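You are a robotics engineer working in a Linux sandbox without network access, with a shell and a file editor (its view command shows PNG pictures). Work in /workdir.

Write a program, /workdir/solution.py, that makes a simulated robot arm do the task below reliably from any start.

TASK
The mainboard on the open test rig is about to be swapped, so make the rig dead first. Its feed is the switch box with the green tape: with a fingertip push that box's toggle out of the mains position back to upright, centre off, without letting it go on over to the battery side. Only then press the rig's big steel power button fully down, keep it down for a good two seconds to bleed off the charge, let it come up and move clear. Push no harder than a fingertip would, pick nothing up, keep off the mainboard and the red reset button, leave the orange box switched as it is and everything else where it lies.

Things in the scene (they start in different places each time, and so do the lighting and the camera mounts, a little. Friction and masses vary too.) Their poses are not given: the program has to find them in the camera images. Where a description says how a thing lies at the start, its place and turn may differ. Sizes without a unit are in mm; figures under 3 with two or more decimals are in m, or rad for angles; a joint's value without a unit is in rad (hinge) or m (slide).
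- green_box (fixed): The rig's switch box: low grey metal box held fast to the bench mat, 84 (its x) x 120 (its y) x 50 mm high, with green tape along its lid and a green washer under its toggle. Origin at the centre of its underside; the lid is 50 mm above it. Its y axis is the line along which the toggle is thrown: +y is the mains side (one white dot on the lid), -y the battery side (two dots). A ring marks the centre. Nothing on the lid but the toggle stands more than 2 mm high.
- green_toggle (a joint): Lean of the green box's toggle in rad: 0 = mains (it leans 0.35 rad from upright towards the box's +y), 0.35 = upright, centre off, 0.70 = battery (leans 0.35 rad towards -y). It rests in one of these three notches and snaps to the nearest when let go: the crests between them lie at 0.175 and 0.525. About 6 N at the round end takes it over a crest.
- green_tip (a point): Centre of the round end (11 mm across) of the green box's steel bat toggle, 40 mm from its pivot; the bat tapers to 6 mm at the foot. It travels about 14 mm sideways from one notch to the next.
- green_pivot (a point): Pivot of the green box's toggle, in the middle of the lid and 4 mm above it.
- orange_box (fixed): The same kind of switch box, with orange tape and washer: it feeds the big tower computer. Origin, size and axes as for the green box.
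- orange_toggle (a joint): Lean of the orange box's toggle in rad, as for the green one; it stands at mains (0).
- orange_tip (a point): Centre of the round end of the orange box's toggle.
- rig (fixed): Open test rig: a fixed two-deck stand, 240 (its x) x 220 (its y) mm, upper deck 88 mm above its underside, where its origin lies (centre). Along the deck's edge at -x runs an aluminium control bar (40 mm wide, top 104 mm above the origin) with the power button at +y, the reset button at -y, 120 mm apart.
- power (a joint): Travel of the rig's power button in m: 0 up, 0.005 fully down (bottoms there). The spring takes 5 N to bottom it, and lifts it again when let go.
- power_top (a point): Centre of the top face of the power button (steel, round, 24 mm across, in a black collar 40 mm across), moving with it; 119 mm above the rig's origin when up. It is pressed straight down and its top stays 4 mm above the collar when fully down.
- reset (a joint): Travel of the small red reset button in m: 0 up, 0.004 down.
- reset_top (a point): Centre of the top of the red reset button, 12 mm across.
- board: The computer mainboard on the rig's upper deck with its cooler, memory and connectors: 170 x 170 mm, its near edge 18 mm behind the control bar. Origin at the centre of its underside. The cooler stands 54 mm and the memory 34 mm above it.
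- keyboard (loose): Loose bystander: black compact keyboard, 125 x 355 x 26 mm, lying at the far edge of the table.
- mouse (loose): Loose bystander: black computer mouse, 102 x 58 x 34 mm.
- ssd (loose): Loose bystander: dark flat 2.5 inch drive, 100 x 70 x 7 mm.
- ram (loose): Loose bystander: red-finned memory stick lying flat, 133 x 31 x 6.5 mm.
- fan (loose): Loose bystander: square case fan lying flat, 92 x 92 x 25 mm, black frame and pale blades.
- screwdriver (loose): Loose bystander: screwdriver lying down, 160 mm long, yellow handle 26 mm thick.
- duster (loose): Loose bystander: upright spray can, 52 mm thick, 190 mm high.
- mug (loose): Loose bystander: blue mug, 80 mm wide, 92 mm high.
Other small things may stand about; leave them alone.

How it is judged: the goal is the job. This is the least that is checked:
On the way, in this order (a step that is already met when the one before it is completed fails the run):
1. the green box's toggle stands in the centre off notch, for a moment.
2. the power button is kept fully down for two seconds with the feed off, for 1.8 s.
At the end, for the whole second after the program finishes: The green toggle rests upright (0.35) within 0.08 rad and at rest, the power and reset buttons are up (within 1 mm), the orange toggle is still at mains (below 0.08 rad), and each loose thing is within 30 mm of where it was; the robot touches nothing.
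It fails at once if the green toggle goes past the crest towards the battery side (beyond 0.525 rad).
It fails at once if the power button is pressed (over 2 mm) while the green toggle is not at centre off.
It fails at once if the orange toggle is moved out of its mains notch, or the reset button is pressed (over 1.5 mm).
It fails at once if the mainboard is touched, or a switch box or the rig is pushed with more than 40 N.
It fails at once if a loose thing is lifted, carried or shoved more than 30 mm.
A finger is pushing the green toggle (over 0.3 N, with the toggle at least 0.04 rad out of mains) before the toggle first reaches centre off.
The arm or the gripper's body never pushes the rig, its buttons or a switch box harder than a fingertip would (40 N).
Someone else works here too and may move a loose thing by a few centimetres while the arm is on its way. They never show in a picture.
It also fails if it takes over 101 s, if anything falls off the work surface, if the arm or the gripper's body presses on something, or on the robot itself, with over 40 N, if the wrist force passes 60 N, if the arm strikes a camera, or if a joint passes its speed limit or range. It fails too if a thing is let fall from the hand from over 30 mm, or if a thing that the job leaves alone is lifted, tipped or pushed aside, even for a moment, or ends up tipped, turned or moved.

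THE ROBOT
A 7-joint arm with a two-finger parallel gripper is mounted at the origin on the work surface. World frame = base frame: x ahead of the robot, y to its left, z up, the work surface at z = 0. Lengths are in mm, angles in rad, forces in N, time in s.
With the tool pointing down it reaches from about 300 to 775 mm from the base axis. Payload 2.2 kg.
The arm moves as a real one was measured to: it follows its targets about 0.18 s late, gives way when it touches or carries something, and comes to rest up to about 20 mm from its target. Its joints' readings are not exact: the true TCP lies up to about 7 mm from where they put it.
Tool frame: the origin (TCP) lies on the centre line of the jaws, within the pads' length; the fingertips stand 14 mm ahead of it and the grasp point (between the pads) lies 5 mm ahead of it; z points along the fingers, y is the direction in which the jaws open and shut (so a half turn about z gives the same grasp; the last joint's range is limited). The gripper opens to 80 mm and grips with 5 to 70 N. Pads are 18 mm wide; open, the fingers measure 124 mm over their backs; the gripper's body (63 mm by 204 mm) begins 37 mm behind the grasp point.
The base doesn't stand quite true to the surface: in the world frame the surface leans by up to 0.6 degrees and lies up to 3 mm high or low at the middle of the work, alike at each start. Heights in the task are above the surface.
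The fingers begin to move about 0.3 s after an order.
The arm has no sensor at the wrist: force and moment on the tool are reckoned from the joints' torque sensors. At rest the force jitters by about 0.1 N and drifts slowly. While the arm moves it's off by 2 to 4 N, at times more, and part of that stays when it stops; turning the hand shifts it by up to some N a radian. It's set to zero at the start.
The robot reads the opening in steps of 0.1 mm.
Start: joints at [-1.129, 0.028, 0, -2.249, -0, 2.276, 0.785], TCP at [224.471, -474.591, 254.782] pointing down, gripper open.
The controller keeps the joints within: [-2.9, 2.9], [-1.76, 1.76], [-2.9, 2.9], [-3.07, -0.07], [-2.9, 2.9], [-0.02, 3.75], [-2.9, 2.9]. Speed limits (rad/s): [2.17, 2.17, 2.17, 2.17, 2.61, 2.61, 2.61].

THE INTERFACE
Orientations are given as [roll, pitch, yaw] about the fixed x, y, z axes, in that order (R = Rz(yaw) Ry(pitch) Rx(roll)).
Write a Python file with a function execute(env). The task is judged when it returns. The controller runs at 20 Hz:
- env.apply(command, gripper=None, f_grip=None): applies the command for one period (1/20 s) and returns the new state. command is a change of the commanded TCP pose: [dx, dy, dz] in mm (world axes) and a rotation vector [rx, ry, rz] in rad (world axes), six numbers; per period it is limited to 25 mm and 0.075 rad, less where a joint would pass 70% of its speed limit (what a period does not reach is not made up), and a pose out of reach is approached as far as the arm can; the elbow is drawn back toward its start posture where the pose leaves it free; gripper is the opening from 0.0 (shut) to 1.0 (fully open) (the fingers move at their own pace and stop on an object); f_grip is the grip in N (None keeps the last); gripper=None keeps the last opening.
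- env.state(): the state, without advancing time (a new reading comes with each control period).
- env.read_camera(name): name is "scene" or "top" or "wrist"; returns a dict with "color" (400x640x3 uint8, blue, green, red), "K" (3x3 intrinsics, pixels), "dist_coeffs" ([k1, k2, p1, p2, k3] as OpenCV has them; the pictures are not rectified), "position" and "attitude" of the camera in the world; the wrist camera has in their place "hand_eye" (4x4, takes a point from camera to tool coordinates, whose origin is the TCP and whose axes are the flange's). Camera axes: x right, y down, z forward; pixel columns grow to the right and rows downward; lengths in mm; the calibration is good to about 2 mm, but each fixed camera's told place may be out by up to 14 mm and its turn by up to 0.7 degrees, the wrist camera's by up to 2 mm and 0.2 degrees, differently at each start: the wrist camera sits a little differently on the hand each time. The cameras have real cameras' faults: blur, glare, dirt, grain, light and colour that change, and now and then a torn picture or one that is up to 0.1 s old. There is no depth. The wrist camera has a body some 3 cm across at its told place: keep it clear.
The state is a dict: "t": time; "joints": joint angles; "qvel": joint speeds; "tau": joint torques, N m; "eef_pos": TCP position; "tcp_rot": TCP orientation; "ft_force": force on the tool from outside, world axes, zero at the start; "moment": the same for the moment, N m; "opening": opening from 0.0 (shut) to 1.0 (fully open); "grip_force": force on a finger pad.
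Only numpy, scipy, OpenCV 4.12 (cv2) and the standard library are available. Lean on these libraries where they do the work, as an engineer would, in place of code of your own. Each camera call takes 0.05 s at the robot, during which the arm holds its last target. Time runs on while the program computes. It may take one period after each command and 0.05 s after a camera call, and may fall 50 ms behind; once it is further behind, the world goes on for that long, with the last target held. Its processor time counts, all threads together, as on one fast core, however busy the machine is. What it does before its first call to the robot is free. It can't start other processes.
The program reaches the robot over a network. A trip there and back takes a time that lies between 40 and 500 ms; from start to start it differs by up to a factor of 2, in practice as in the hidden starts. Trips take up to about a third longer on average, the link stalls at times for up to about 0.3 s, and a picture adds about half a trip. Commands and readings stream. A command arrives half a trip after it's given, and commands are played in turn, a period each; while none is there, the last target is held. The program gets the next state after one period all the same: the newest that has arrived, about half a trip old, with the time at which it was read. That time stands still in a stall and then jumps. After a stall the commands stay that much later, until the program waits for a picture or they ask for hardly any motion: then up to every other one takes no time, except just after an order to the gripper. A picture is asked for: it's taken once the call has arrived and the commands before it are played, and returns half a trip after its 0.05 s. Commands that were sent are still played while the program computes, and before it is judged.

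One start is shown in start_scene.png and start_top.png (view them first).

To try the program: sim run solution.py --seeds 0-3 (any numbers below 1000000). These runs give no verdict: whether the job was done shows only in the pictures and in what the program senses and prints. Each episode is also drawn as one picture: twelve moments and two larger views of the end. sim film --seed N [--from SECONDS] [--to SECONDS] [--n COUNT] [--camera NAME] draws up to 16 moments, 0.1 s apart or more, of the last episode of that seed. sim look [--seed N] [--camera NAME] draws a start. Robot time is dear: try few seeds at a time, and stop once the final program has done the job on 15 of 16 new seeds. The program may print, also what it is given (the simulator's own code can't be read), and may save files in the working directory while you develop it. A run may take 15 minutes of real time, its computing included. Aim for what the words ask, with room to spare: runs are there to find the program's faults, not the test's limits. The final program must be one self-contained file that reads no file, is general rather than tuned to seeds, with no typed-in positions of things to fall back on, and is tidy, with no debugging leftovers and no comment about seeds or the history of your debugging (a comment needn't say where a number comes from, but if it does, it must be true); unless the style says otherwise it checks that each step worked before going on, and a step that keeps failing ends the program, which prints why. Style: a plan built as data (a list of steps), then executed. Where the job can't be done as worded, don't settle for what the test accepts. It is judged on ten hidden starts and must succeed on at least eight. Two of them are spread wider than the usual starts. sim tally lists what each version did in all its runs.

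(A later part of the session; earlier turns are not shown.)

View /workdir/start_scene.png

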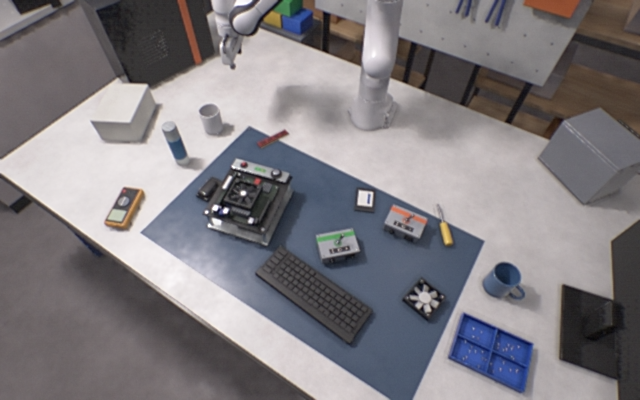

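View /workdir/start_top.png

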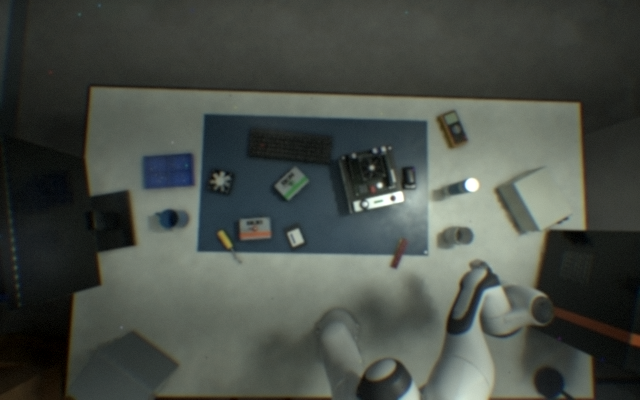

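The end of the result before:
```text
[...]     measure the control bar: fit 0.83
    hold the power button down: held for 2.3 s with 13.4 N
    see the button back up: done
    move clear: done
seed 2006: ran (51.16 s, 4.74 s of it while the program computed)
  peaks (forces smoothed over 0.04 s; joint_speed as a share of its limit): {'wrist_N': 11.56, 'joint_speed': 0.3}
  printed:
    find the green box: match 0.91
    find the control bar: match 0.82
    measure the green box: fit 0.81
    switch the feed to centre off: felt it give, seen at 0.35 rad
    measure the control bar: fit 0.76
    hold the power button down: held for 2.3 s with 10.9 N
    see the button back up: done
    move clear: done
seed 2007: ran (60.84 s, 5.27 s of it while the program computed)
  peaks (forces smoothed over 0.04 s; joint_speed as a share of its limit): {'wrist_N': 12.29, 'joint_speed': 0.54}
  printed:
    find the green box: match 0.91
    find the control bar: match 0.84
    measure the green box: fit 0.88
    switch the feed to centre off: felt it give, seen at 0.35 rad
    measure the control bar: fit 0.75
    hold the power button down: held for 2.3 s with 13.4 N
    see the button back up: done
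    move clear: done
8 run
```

```bash
cd /workdir; sim run solution.py --seeds 2008-2015 | tee runB.txt | grep -v -e drawn -e printed -e 'find the'
```

```bash
cd /workdir; mkdir -p fl; for s in $(seq 2000 2015); do a=$(sim film --seed $s --from 14 --n 16 --camera wrist| grep -o '/work.*png'); cp $a fl/$s.png; done
python3 - <<'E'
import cv2,numpy as np
for k in range(4):
    rows=[]
    for s in range(2000+4*k,2004+4*k):
        im=cv2.imread(f'fl/{s}.png'); r=[im[225*i:225*i+225] for i in range(4)]
        a=np.vstack([np.hstack(r[:2]),np.hstack(r[2:])]); cv2.putText(a,str(s),(5,50),0,1,(0,0,255),2); rows.append(a)
    cv2.imwrite(f'fl/m{k}.png',cv2.resize(np.vstack(rows),None,fx=.8,fy=.8,interpolation=cv2.INTER_AREA))
E
```

View /workdir/fl/m0.png

View /workdir/fl/m1.png

View /workdir/fl/m2.png

View /workdir/fl/m3.png

```text
seed 2008: ran (54.93 s, 4.88 s of it while the program computed)
  peaks (forces smoothed over 0.04 s; joint_speed as a share of its limit): {'wrist_N': 8.79, 'joint_speed': 0.4}
    measure the green box: fit 0.87
    switch the feed to centre off: felt it give, seen at 0.32 rad
    measure the control bar: fit 0.84
    hold the power button down: held for 2.3 s with 8.2 N
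    see the button back up: done
    move clear: done
seed 2009: ran (57.43 s, 4.78 s of it while the program computed)
  peaks (forces smoothed over 0.04 s; joint_speed as a share of its limit): {'wrist_N': 11.54, 'joint_speed': 0.35}
    measure the green box: fit 0.90
    switch the feed to centre off: felt it give, seen at 0.35 rad
    measure the control bar: fit 0.84
    hold the power button down: held for 2.3 s with 9.4 N
    see the button back up: done
    move clear: done
seed 2010: ran (55.02 s, 4.83 s of it while the program computed)
  peaks (forces smoothed over 0.04 s; joint_speed as a share of its limit): {'wrist_N': 8.98, 'joint_speed': 0.29}
    measure the green box: fit 0.84
    switch the feed to centre off: felt it give, seen at 0.32 rad
    measure the control bar: fit 0.79
    hold the power button down: held for 2.3 s with 9.4 N
    see the button back up: done
    move clear: done
seed 2011: ran (51.1 s, 4.66 s of it while the program computed)
  peaks (forces smoothed over 0.04 s; joint_speed as a share of its limit): {'wrist_N': 12.31, 'joint_speed': 0.27}
    measure the green box: fit 0.79
    switch the feed to centre off: felt it give, seen at 0.32 rad
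    measure the control bar: fit 0.82
    hold the power button down: held for 2.3 s with 10.7 N
    see the button back up: done
    move clear: done
seed 2012: ran (57.61 s, 4.46 s of it while the program computed)
  peaks (forces smoothed over 0.04 s; joint_speed as a share of its limit): {'wrist_N': 10.82, 'joint_speed': 0.36}
    measure the green box: fit 0.87
    switch the feed to centre off: felt it give, seen at 0.35 rad
    measure the control bar: fit 0.84
    hold the power button down: held for 2.3 s with 10.2 N
    see the button back up: done
    move clear: done
seed 2013: ran (56.79 s, 5.42 s of it while the program computed)
  peaks (forces smoothed over 0.04 s; joint_speed as a share of its limit): {'wrist_N': 10.58, 'joint_speed': 0.34}
    measure the green box: fit 0.81
    switch the feed to centre off: felt it give, seen at 0.32 rad
    measure the control bar: fit 0.75
    hold the power button down: held for 2.3 s with 10.2 N
    see the button back up: done
    move clear: done
seed 2014: ran (54.88 s, 4.53 s of it while the program computed)
  peaks (forces smoothed over 0.04 s; joint_speed as a share of its limit): {'wrist_N': 13.66, 'joint_speed': 0.33}
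    measure the green box: fit 0.89
    switch the feed to centre off: felt it give, seen at 0.35 rad
    measure the control bar: fit 0.85
    hold the power button down: held for 2.3 s with 13.6 N
    see the button back up: done
    move clear: done
seed 2015: ran (66.38 s, 6.72 s of it while the program computed)
  peaks (forces smoothed over 0.04 s; joint_speed as a share of its limit): {'wrist_N': 12.39, 'joint_speed': 0.29}
    measure the green box: fit 0.71
    switch the feed to centre off: felt it give, seen at 0.32 rad
    measure the control bar: fit 0.80
    hold the power button down: held for 2.3 s with 11.3 N
    see the button back up: done
    move clear: done
8 run
```

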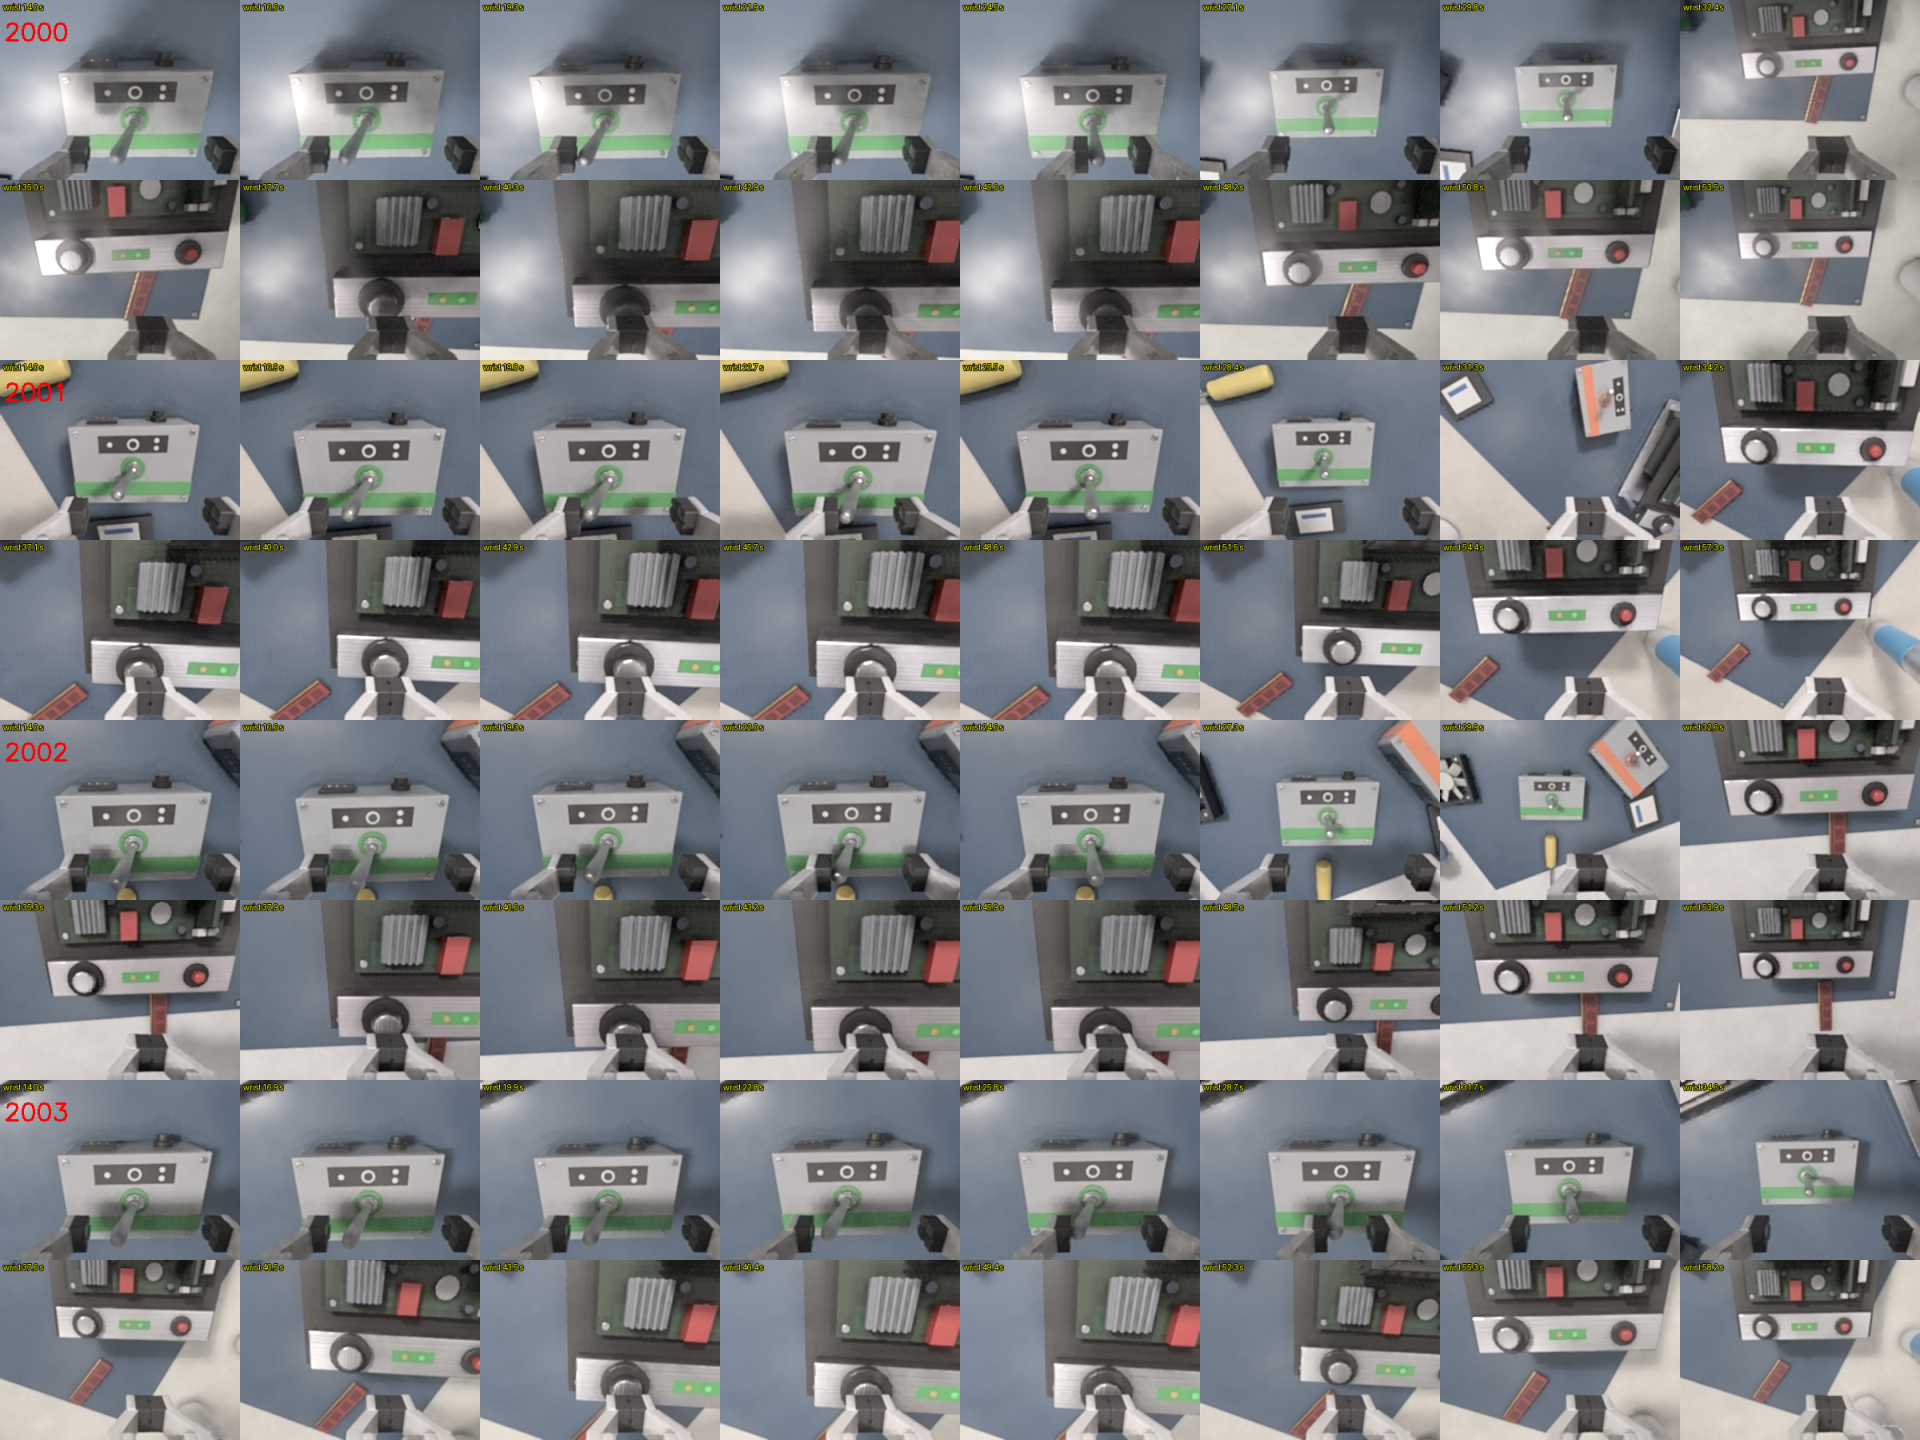

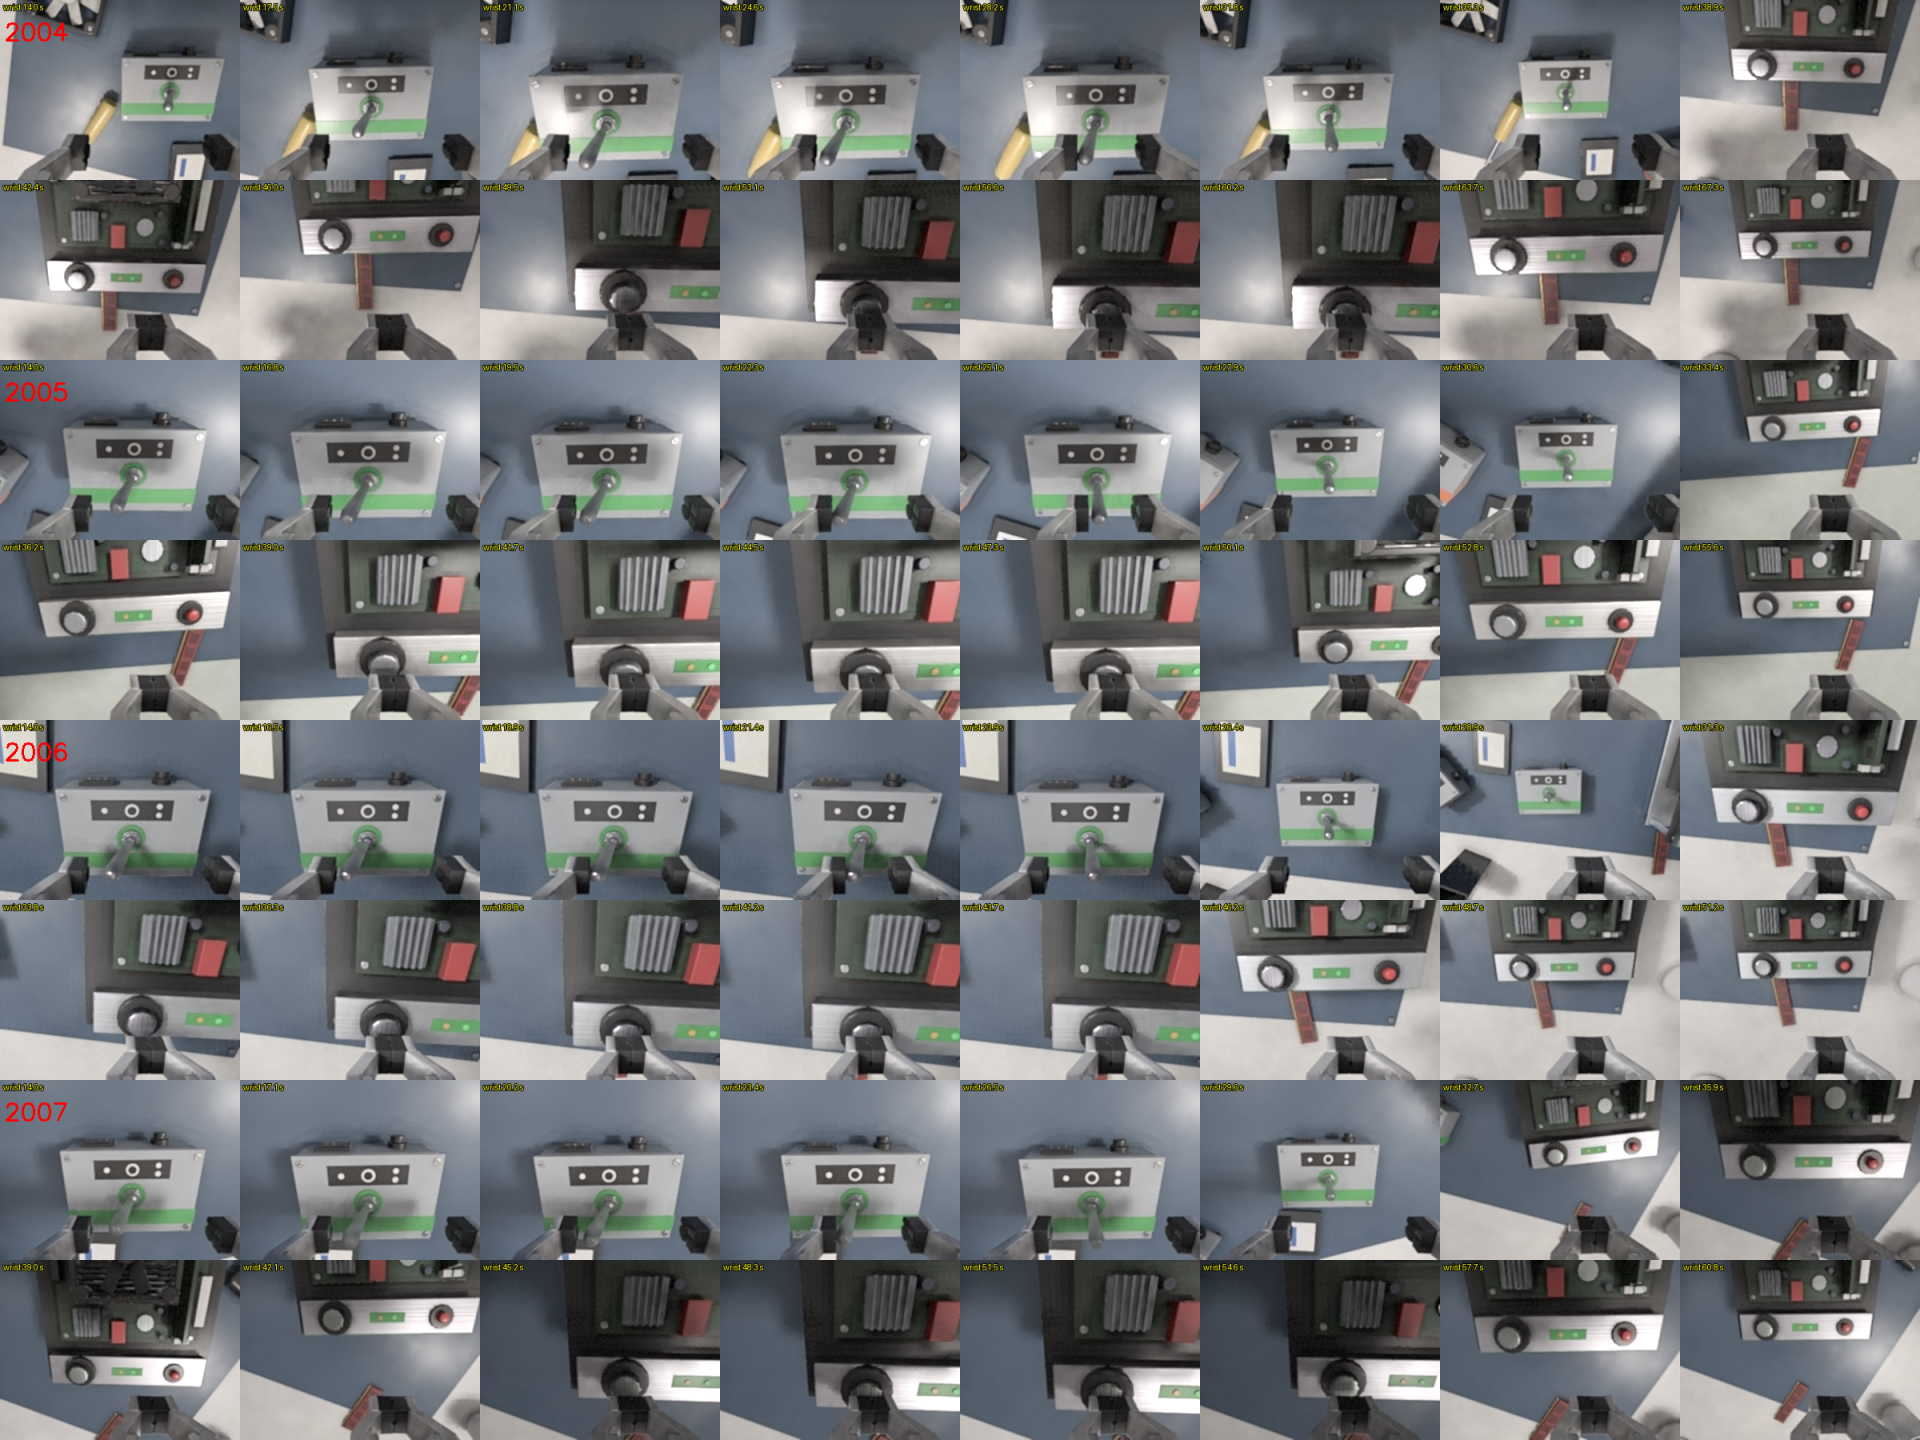

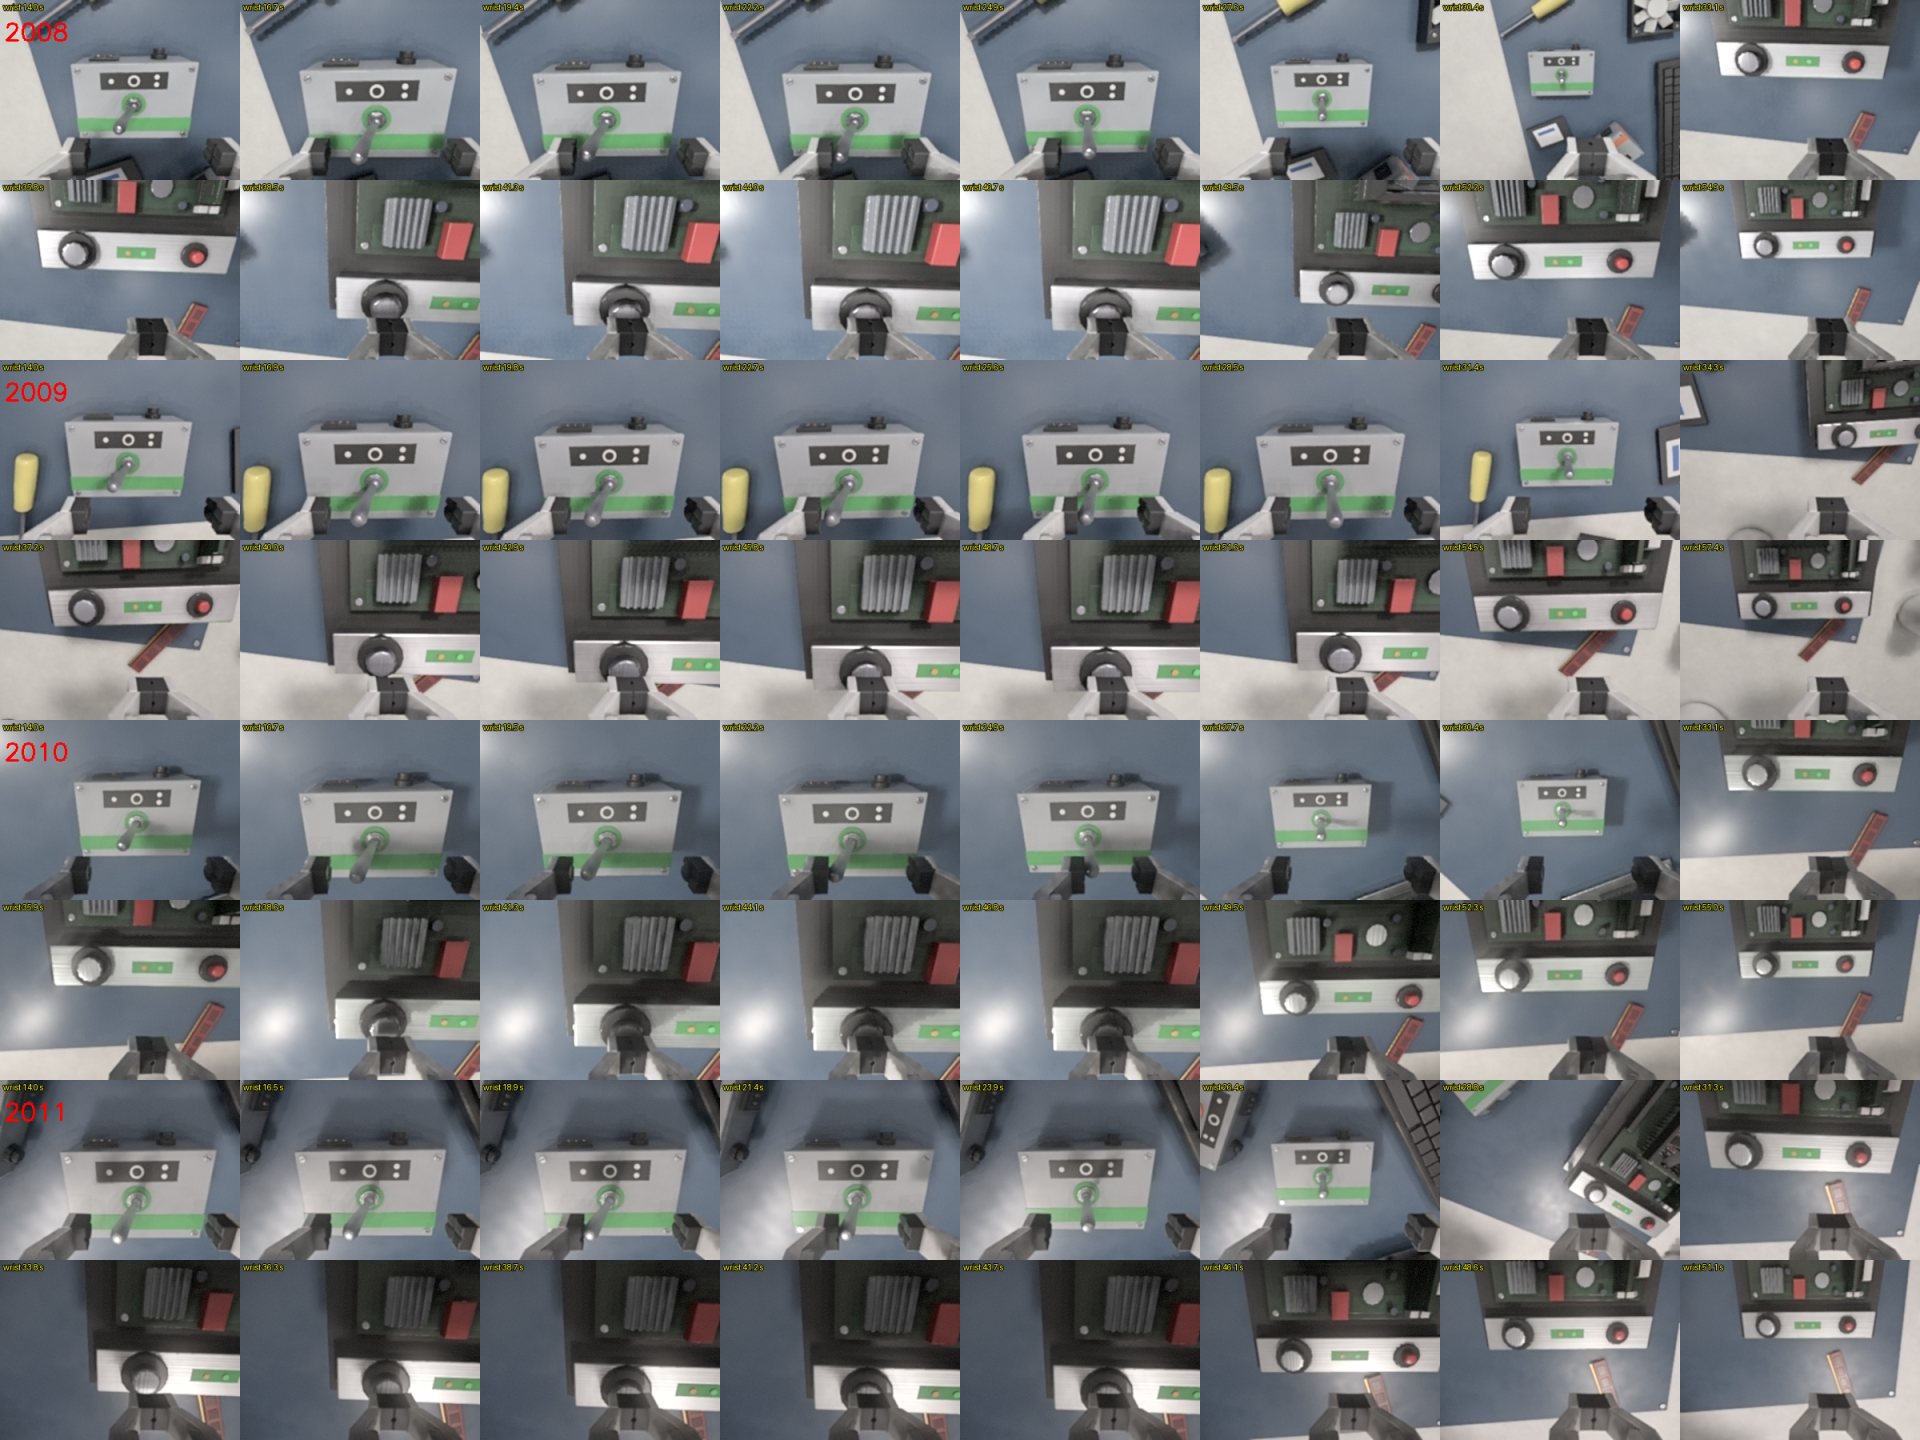

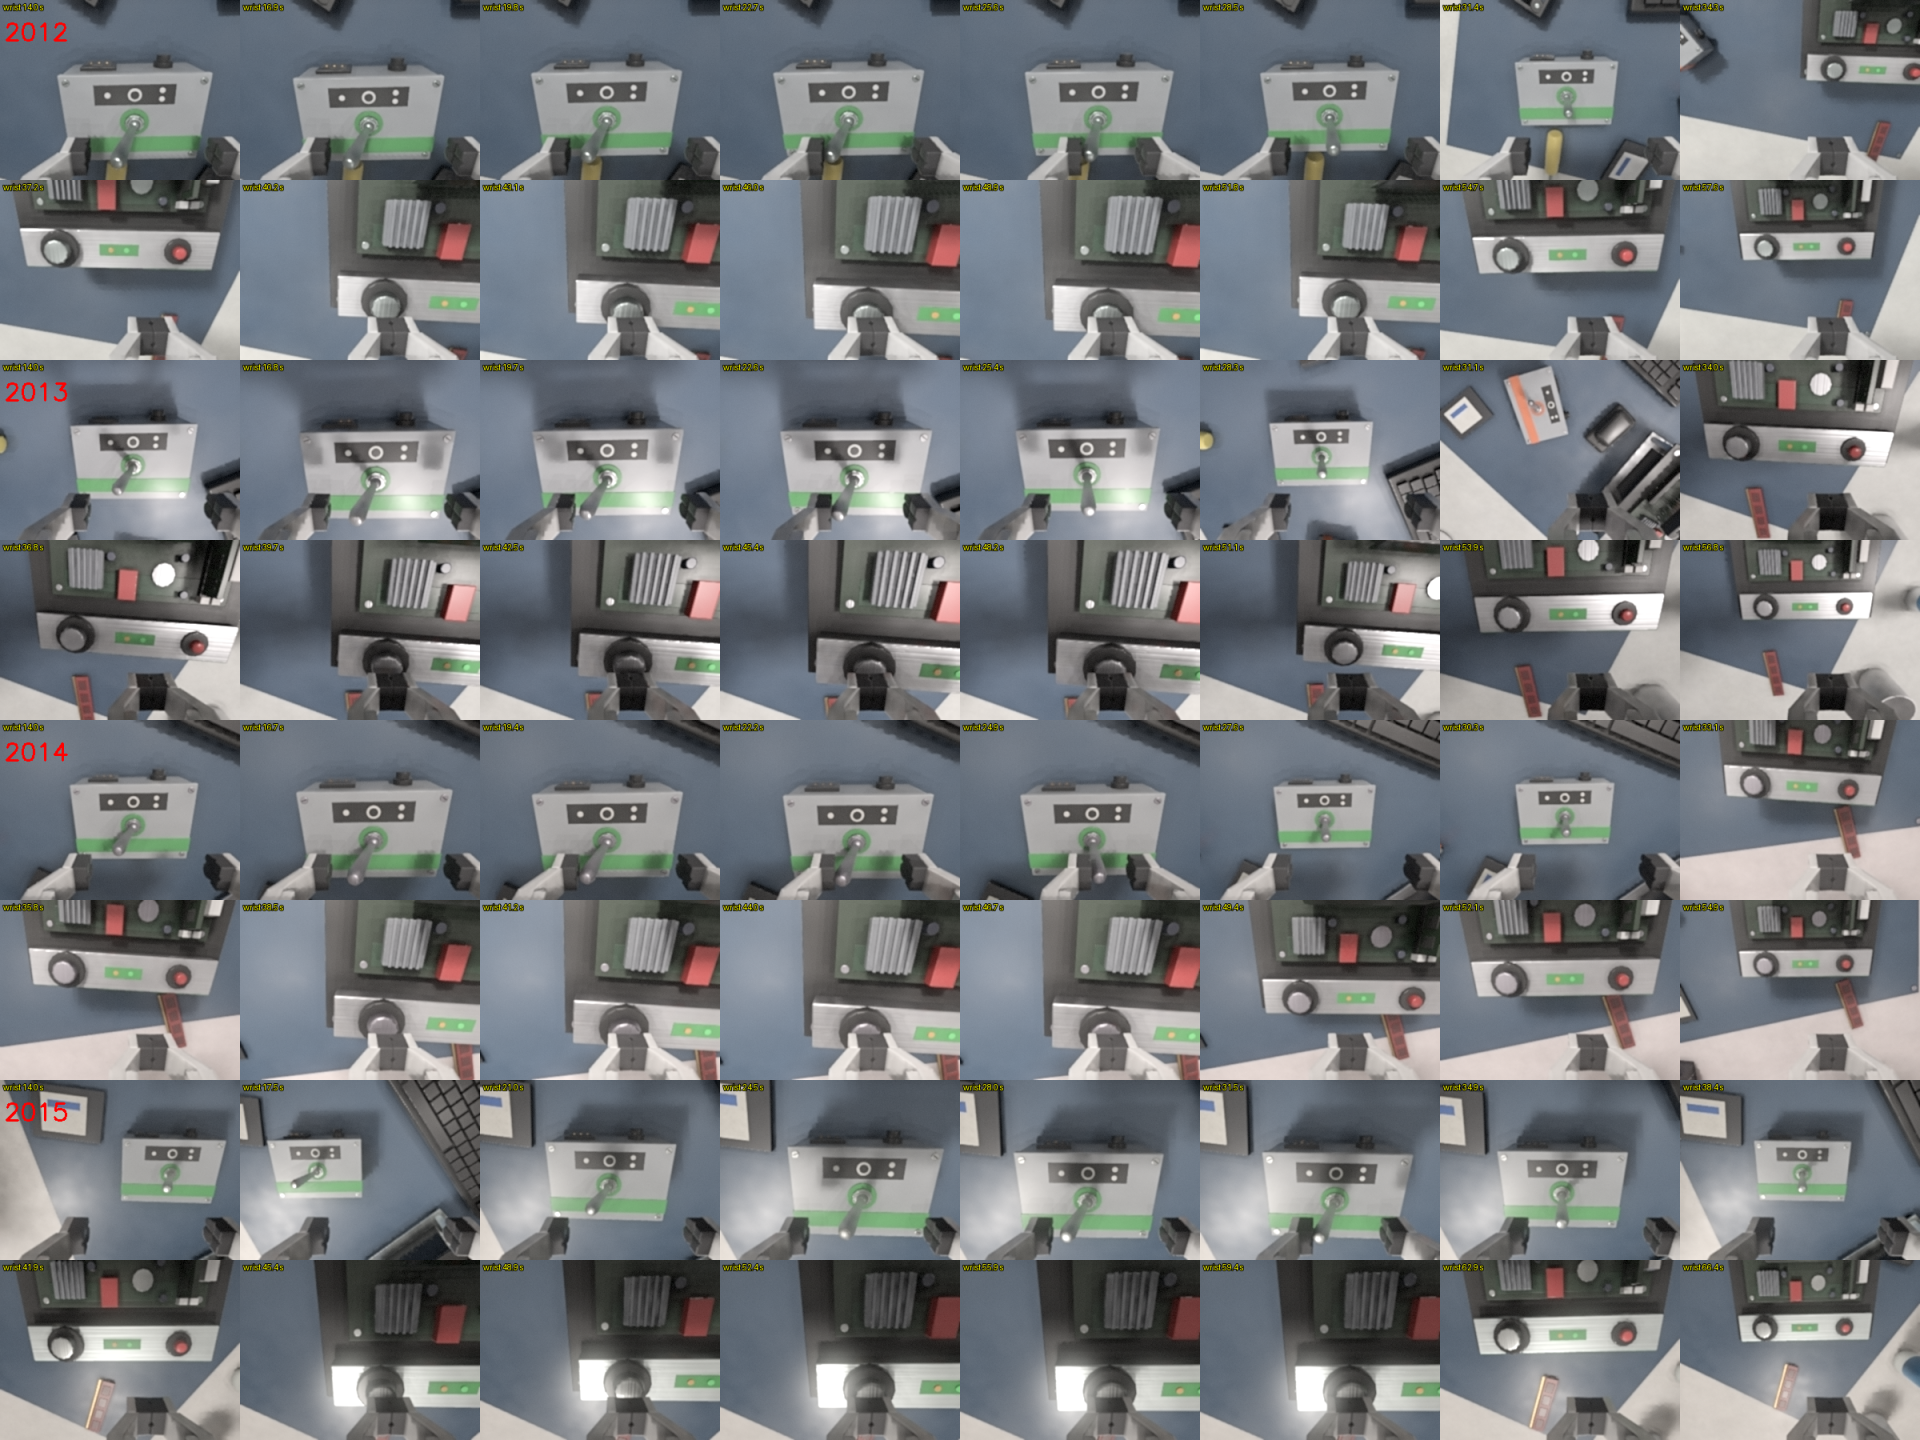

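```bash
cd /workdir; for s in $(seq 2000 2015); do a=$(sim film --seed $s --n 2 --camera scene| grep -o '/work.*png'); cp $a fl/e$s.png; done
cp $(sim film --seed 2014 --from 23.9 --to 25.4 --n 16 --camera wrist| grep -o '/work.*png') m2.png
python3 - <<'E'
import cv2,numpy as np
T=[]
for s in range(2000,2016):
    im=cv2.imread(f'fl/e{s}.png'); w=im.shape[0]*4//3; a,b=im[:,:w],im[:,w:2*w].copy()
    b[cv2.blur(cv2.absdiff(a,b).max(2),(2,2))>35]=(0,0,255); T.append(cv2.resize(b,(440,330)))
cv2.imwrite('m.png',np.vstack([np.hstack(T[i:i+4]) for i in range(0,16,4)]))
E
sim tally; grep -n -i -E 'seed|debug|open\(|pickle|BATTERY' solution.py
```

View /workdir/m.png

View /workdir/m2.png

```text
version 1, ex0.py: 1 runs, on seeds 0; peak wrist force 0 N, highest fall 0 mm, largest shift of a thing to be left alone 0 mm
version 2, ex1.py: 1 runs, on seeds 0; peak wrist force 2 N, highest fall 0 mm, largest shift of a thing to be left alone 0 mm
version 3, dev.py: 2 runs, on seeds 0-1; peak wrist force 18 N, highest fall 0 mm, largest shift of a thing to be left alone 0 mm
version 4, dev.py: 2 runs, on seeds 1-2; peak wrist force 1 N, highest fall 0 mm, largest shift of a thing to be left alone 0 mm
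version 5, dev.py: 1 runs, on seeds 1; peak wrist force 11 N, highest fall 0 mm, largest shift of a thing to be left alone 0 mm
version 6, dev.py: 4 runs, on seeds 8-9,20,31; peak wrist force 17 N, highest fall 0 mm, largest shift of a thing to be left alone 0 mm
version 7, dev.py: 4 runs, on seeds 0,8,11,16; peak wrist force 13 N, highest fall 0 mm, largest shift of a thing to be left alone 0 mm
version 8, solution.py: 6 runs, on seeds 1000-1005; peak wrist force 14 N, highest fall 0 mm, largest shift of a thing to be left alone 0 mm
version 9, dev.py: 1 runs, on seeds 1004; peak wrist force 1 N, highest fall 0 mm, largest shift of a thing to be left alone 0 mm
version 10, dev.py: 1 runs, on seeds 1004; peak wrist force 10 N, highest fall 0 mm, largest shift of a thing to be left alone 0 mm
version 11, dev2.py: 1 runs, on seeds 16; peak wrist force 8 N, highest fall 0 mm, largest shift of a thing to be left alone 0 mm
version 12, solution.py as it stands: 16 runs, on seeds 2000-2015; peak wrist force 15 N, highest fall 0 mm, largest shift of a thing to be left alone 0 mm
6:The arm is soft: were it to push the toggle, it would wind up and leap on towards the battery
43:MAINS, CENTRE, BATTERY = 0.0, 0.35, 0.70
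```

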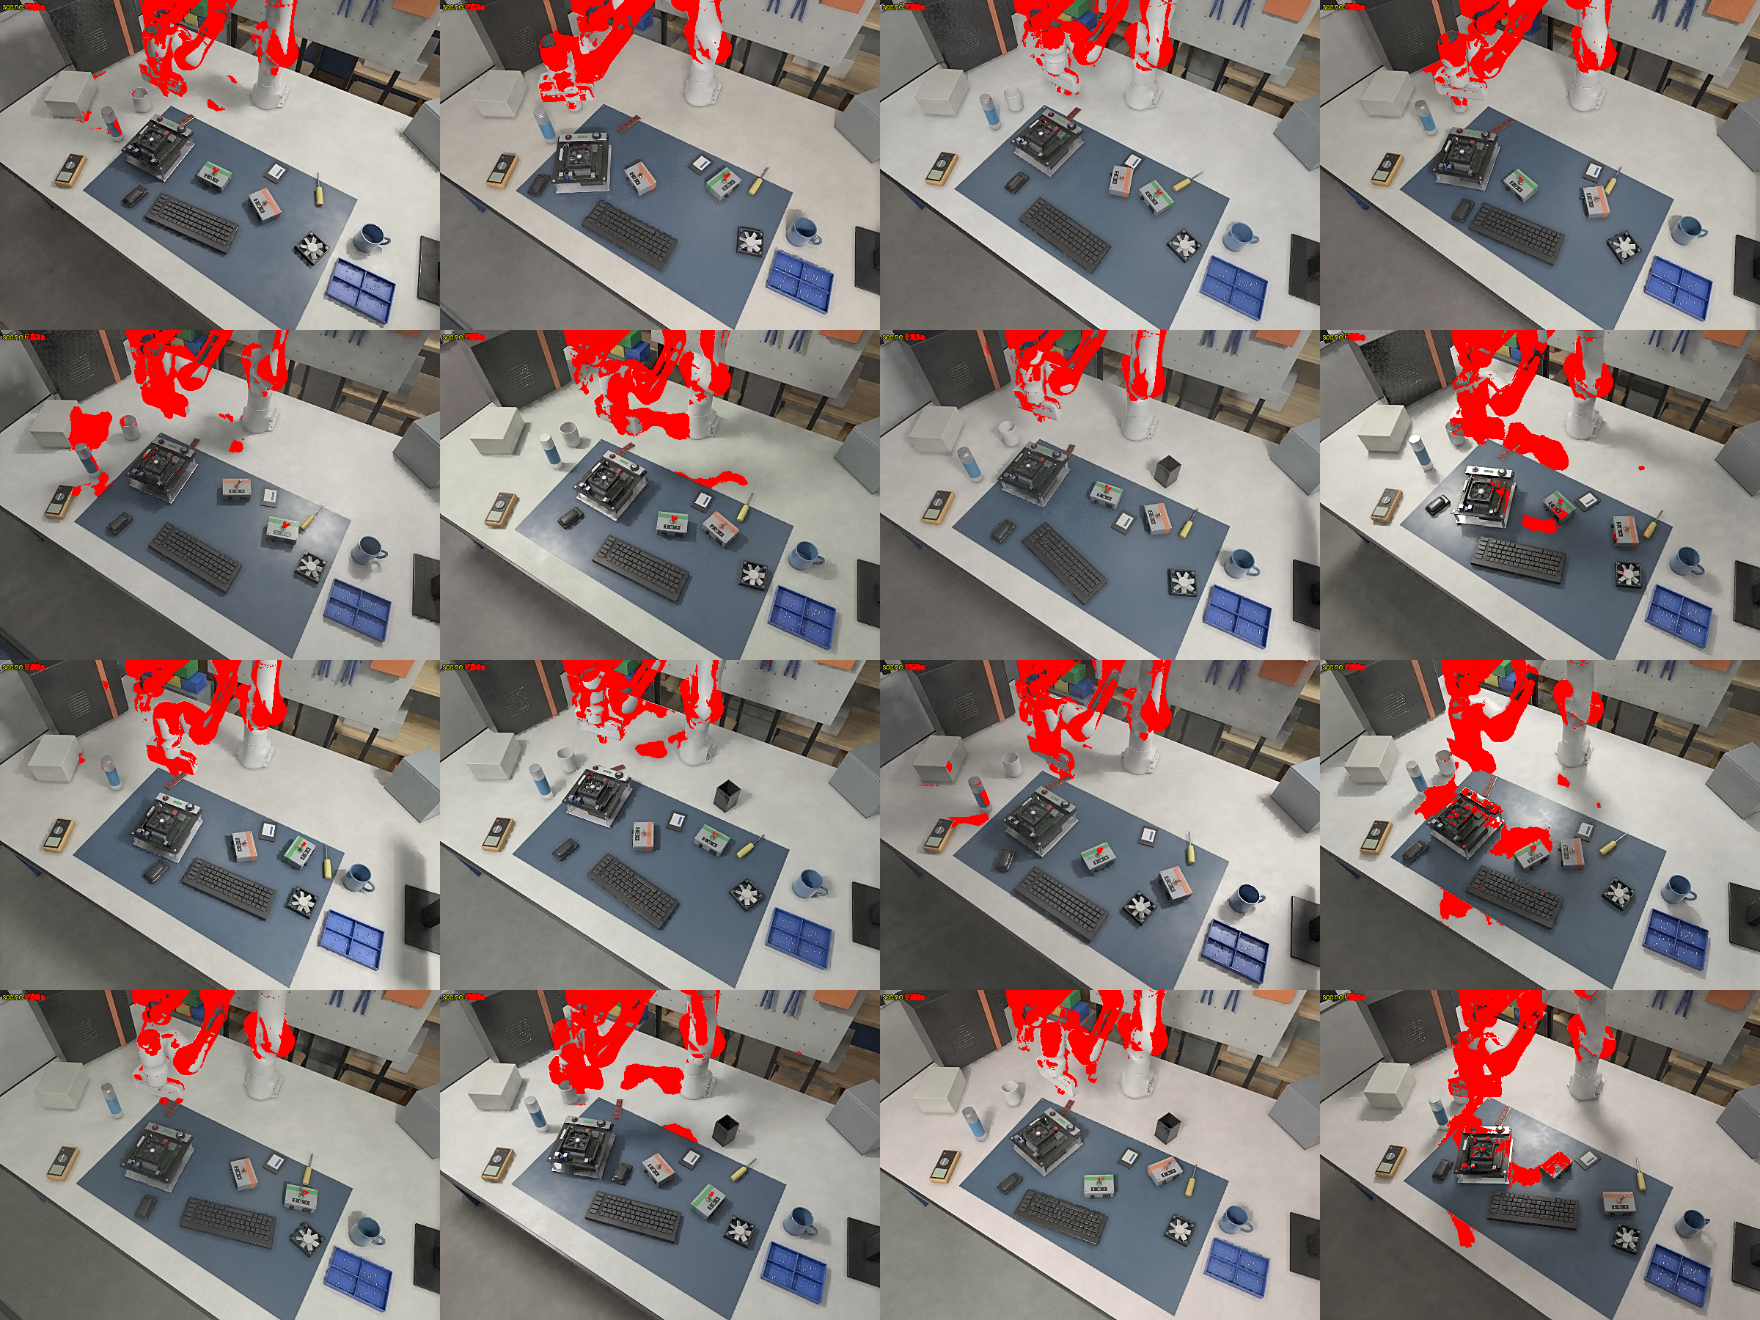

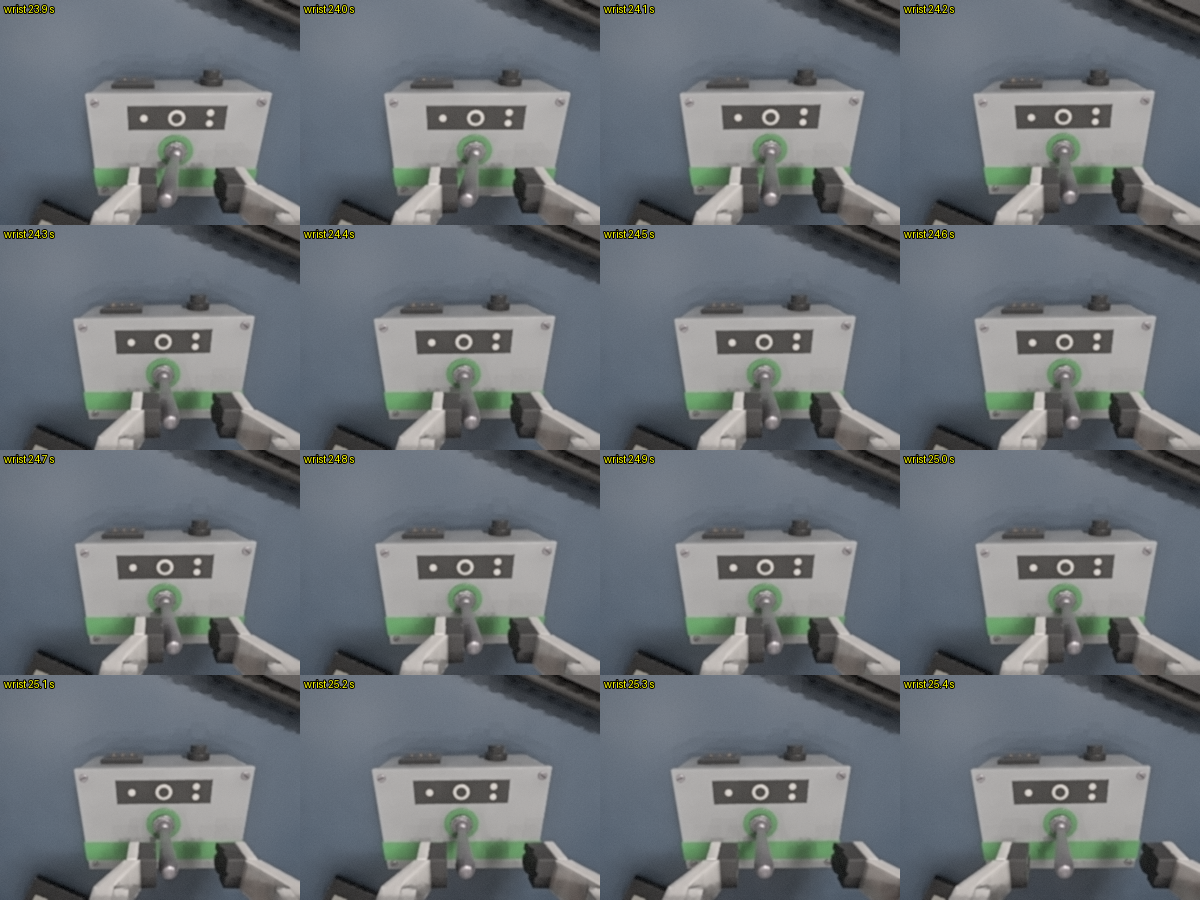

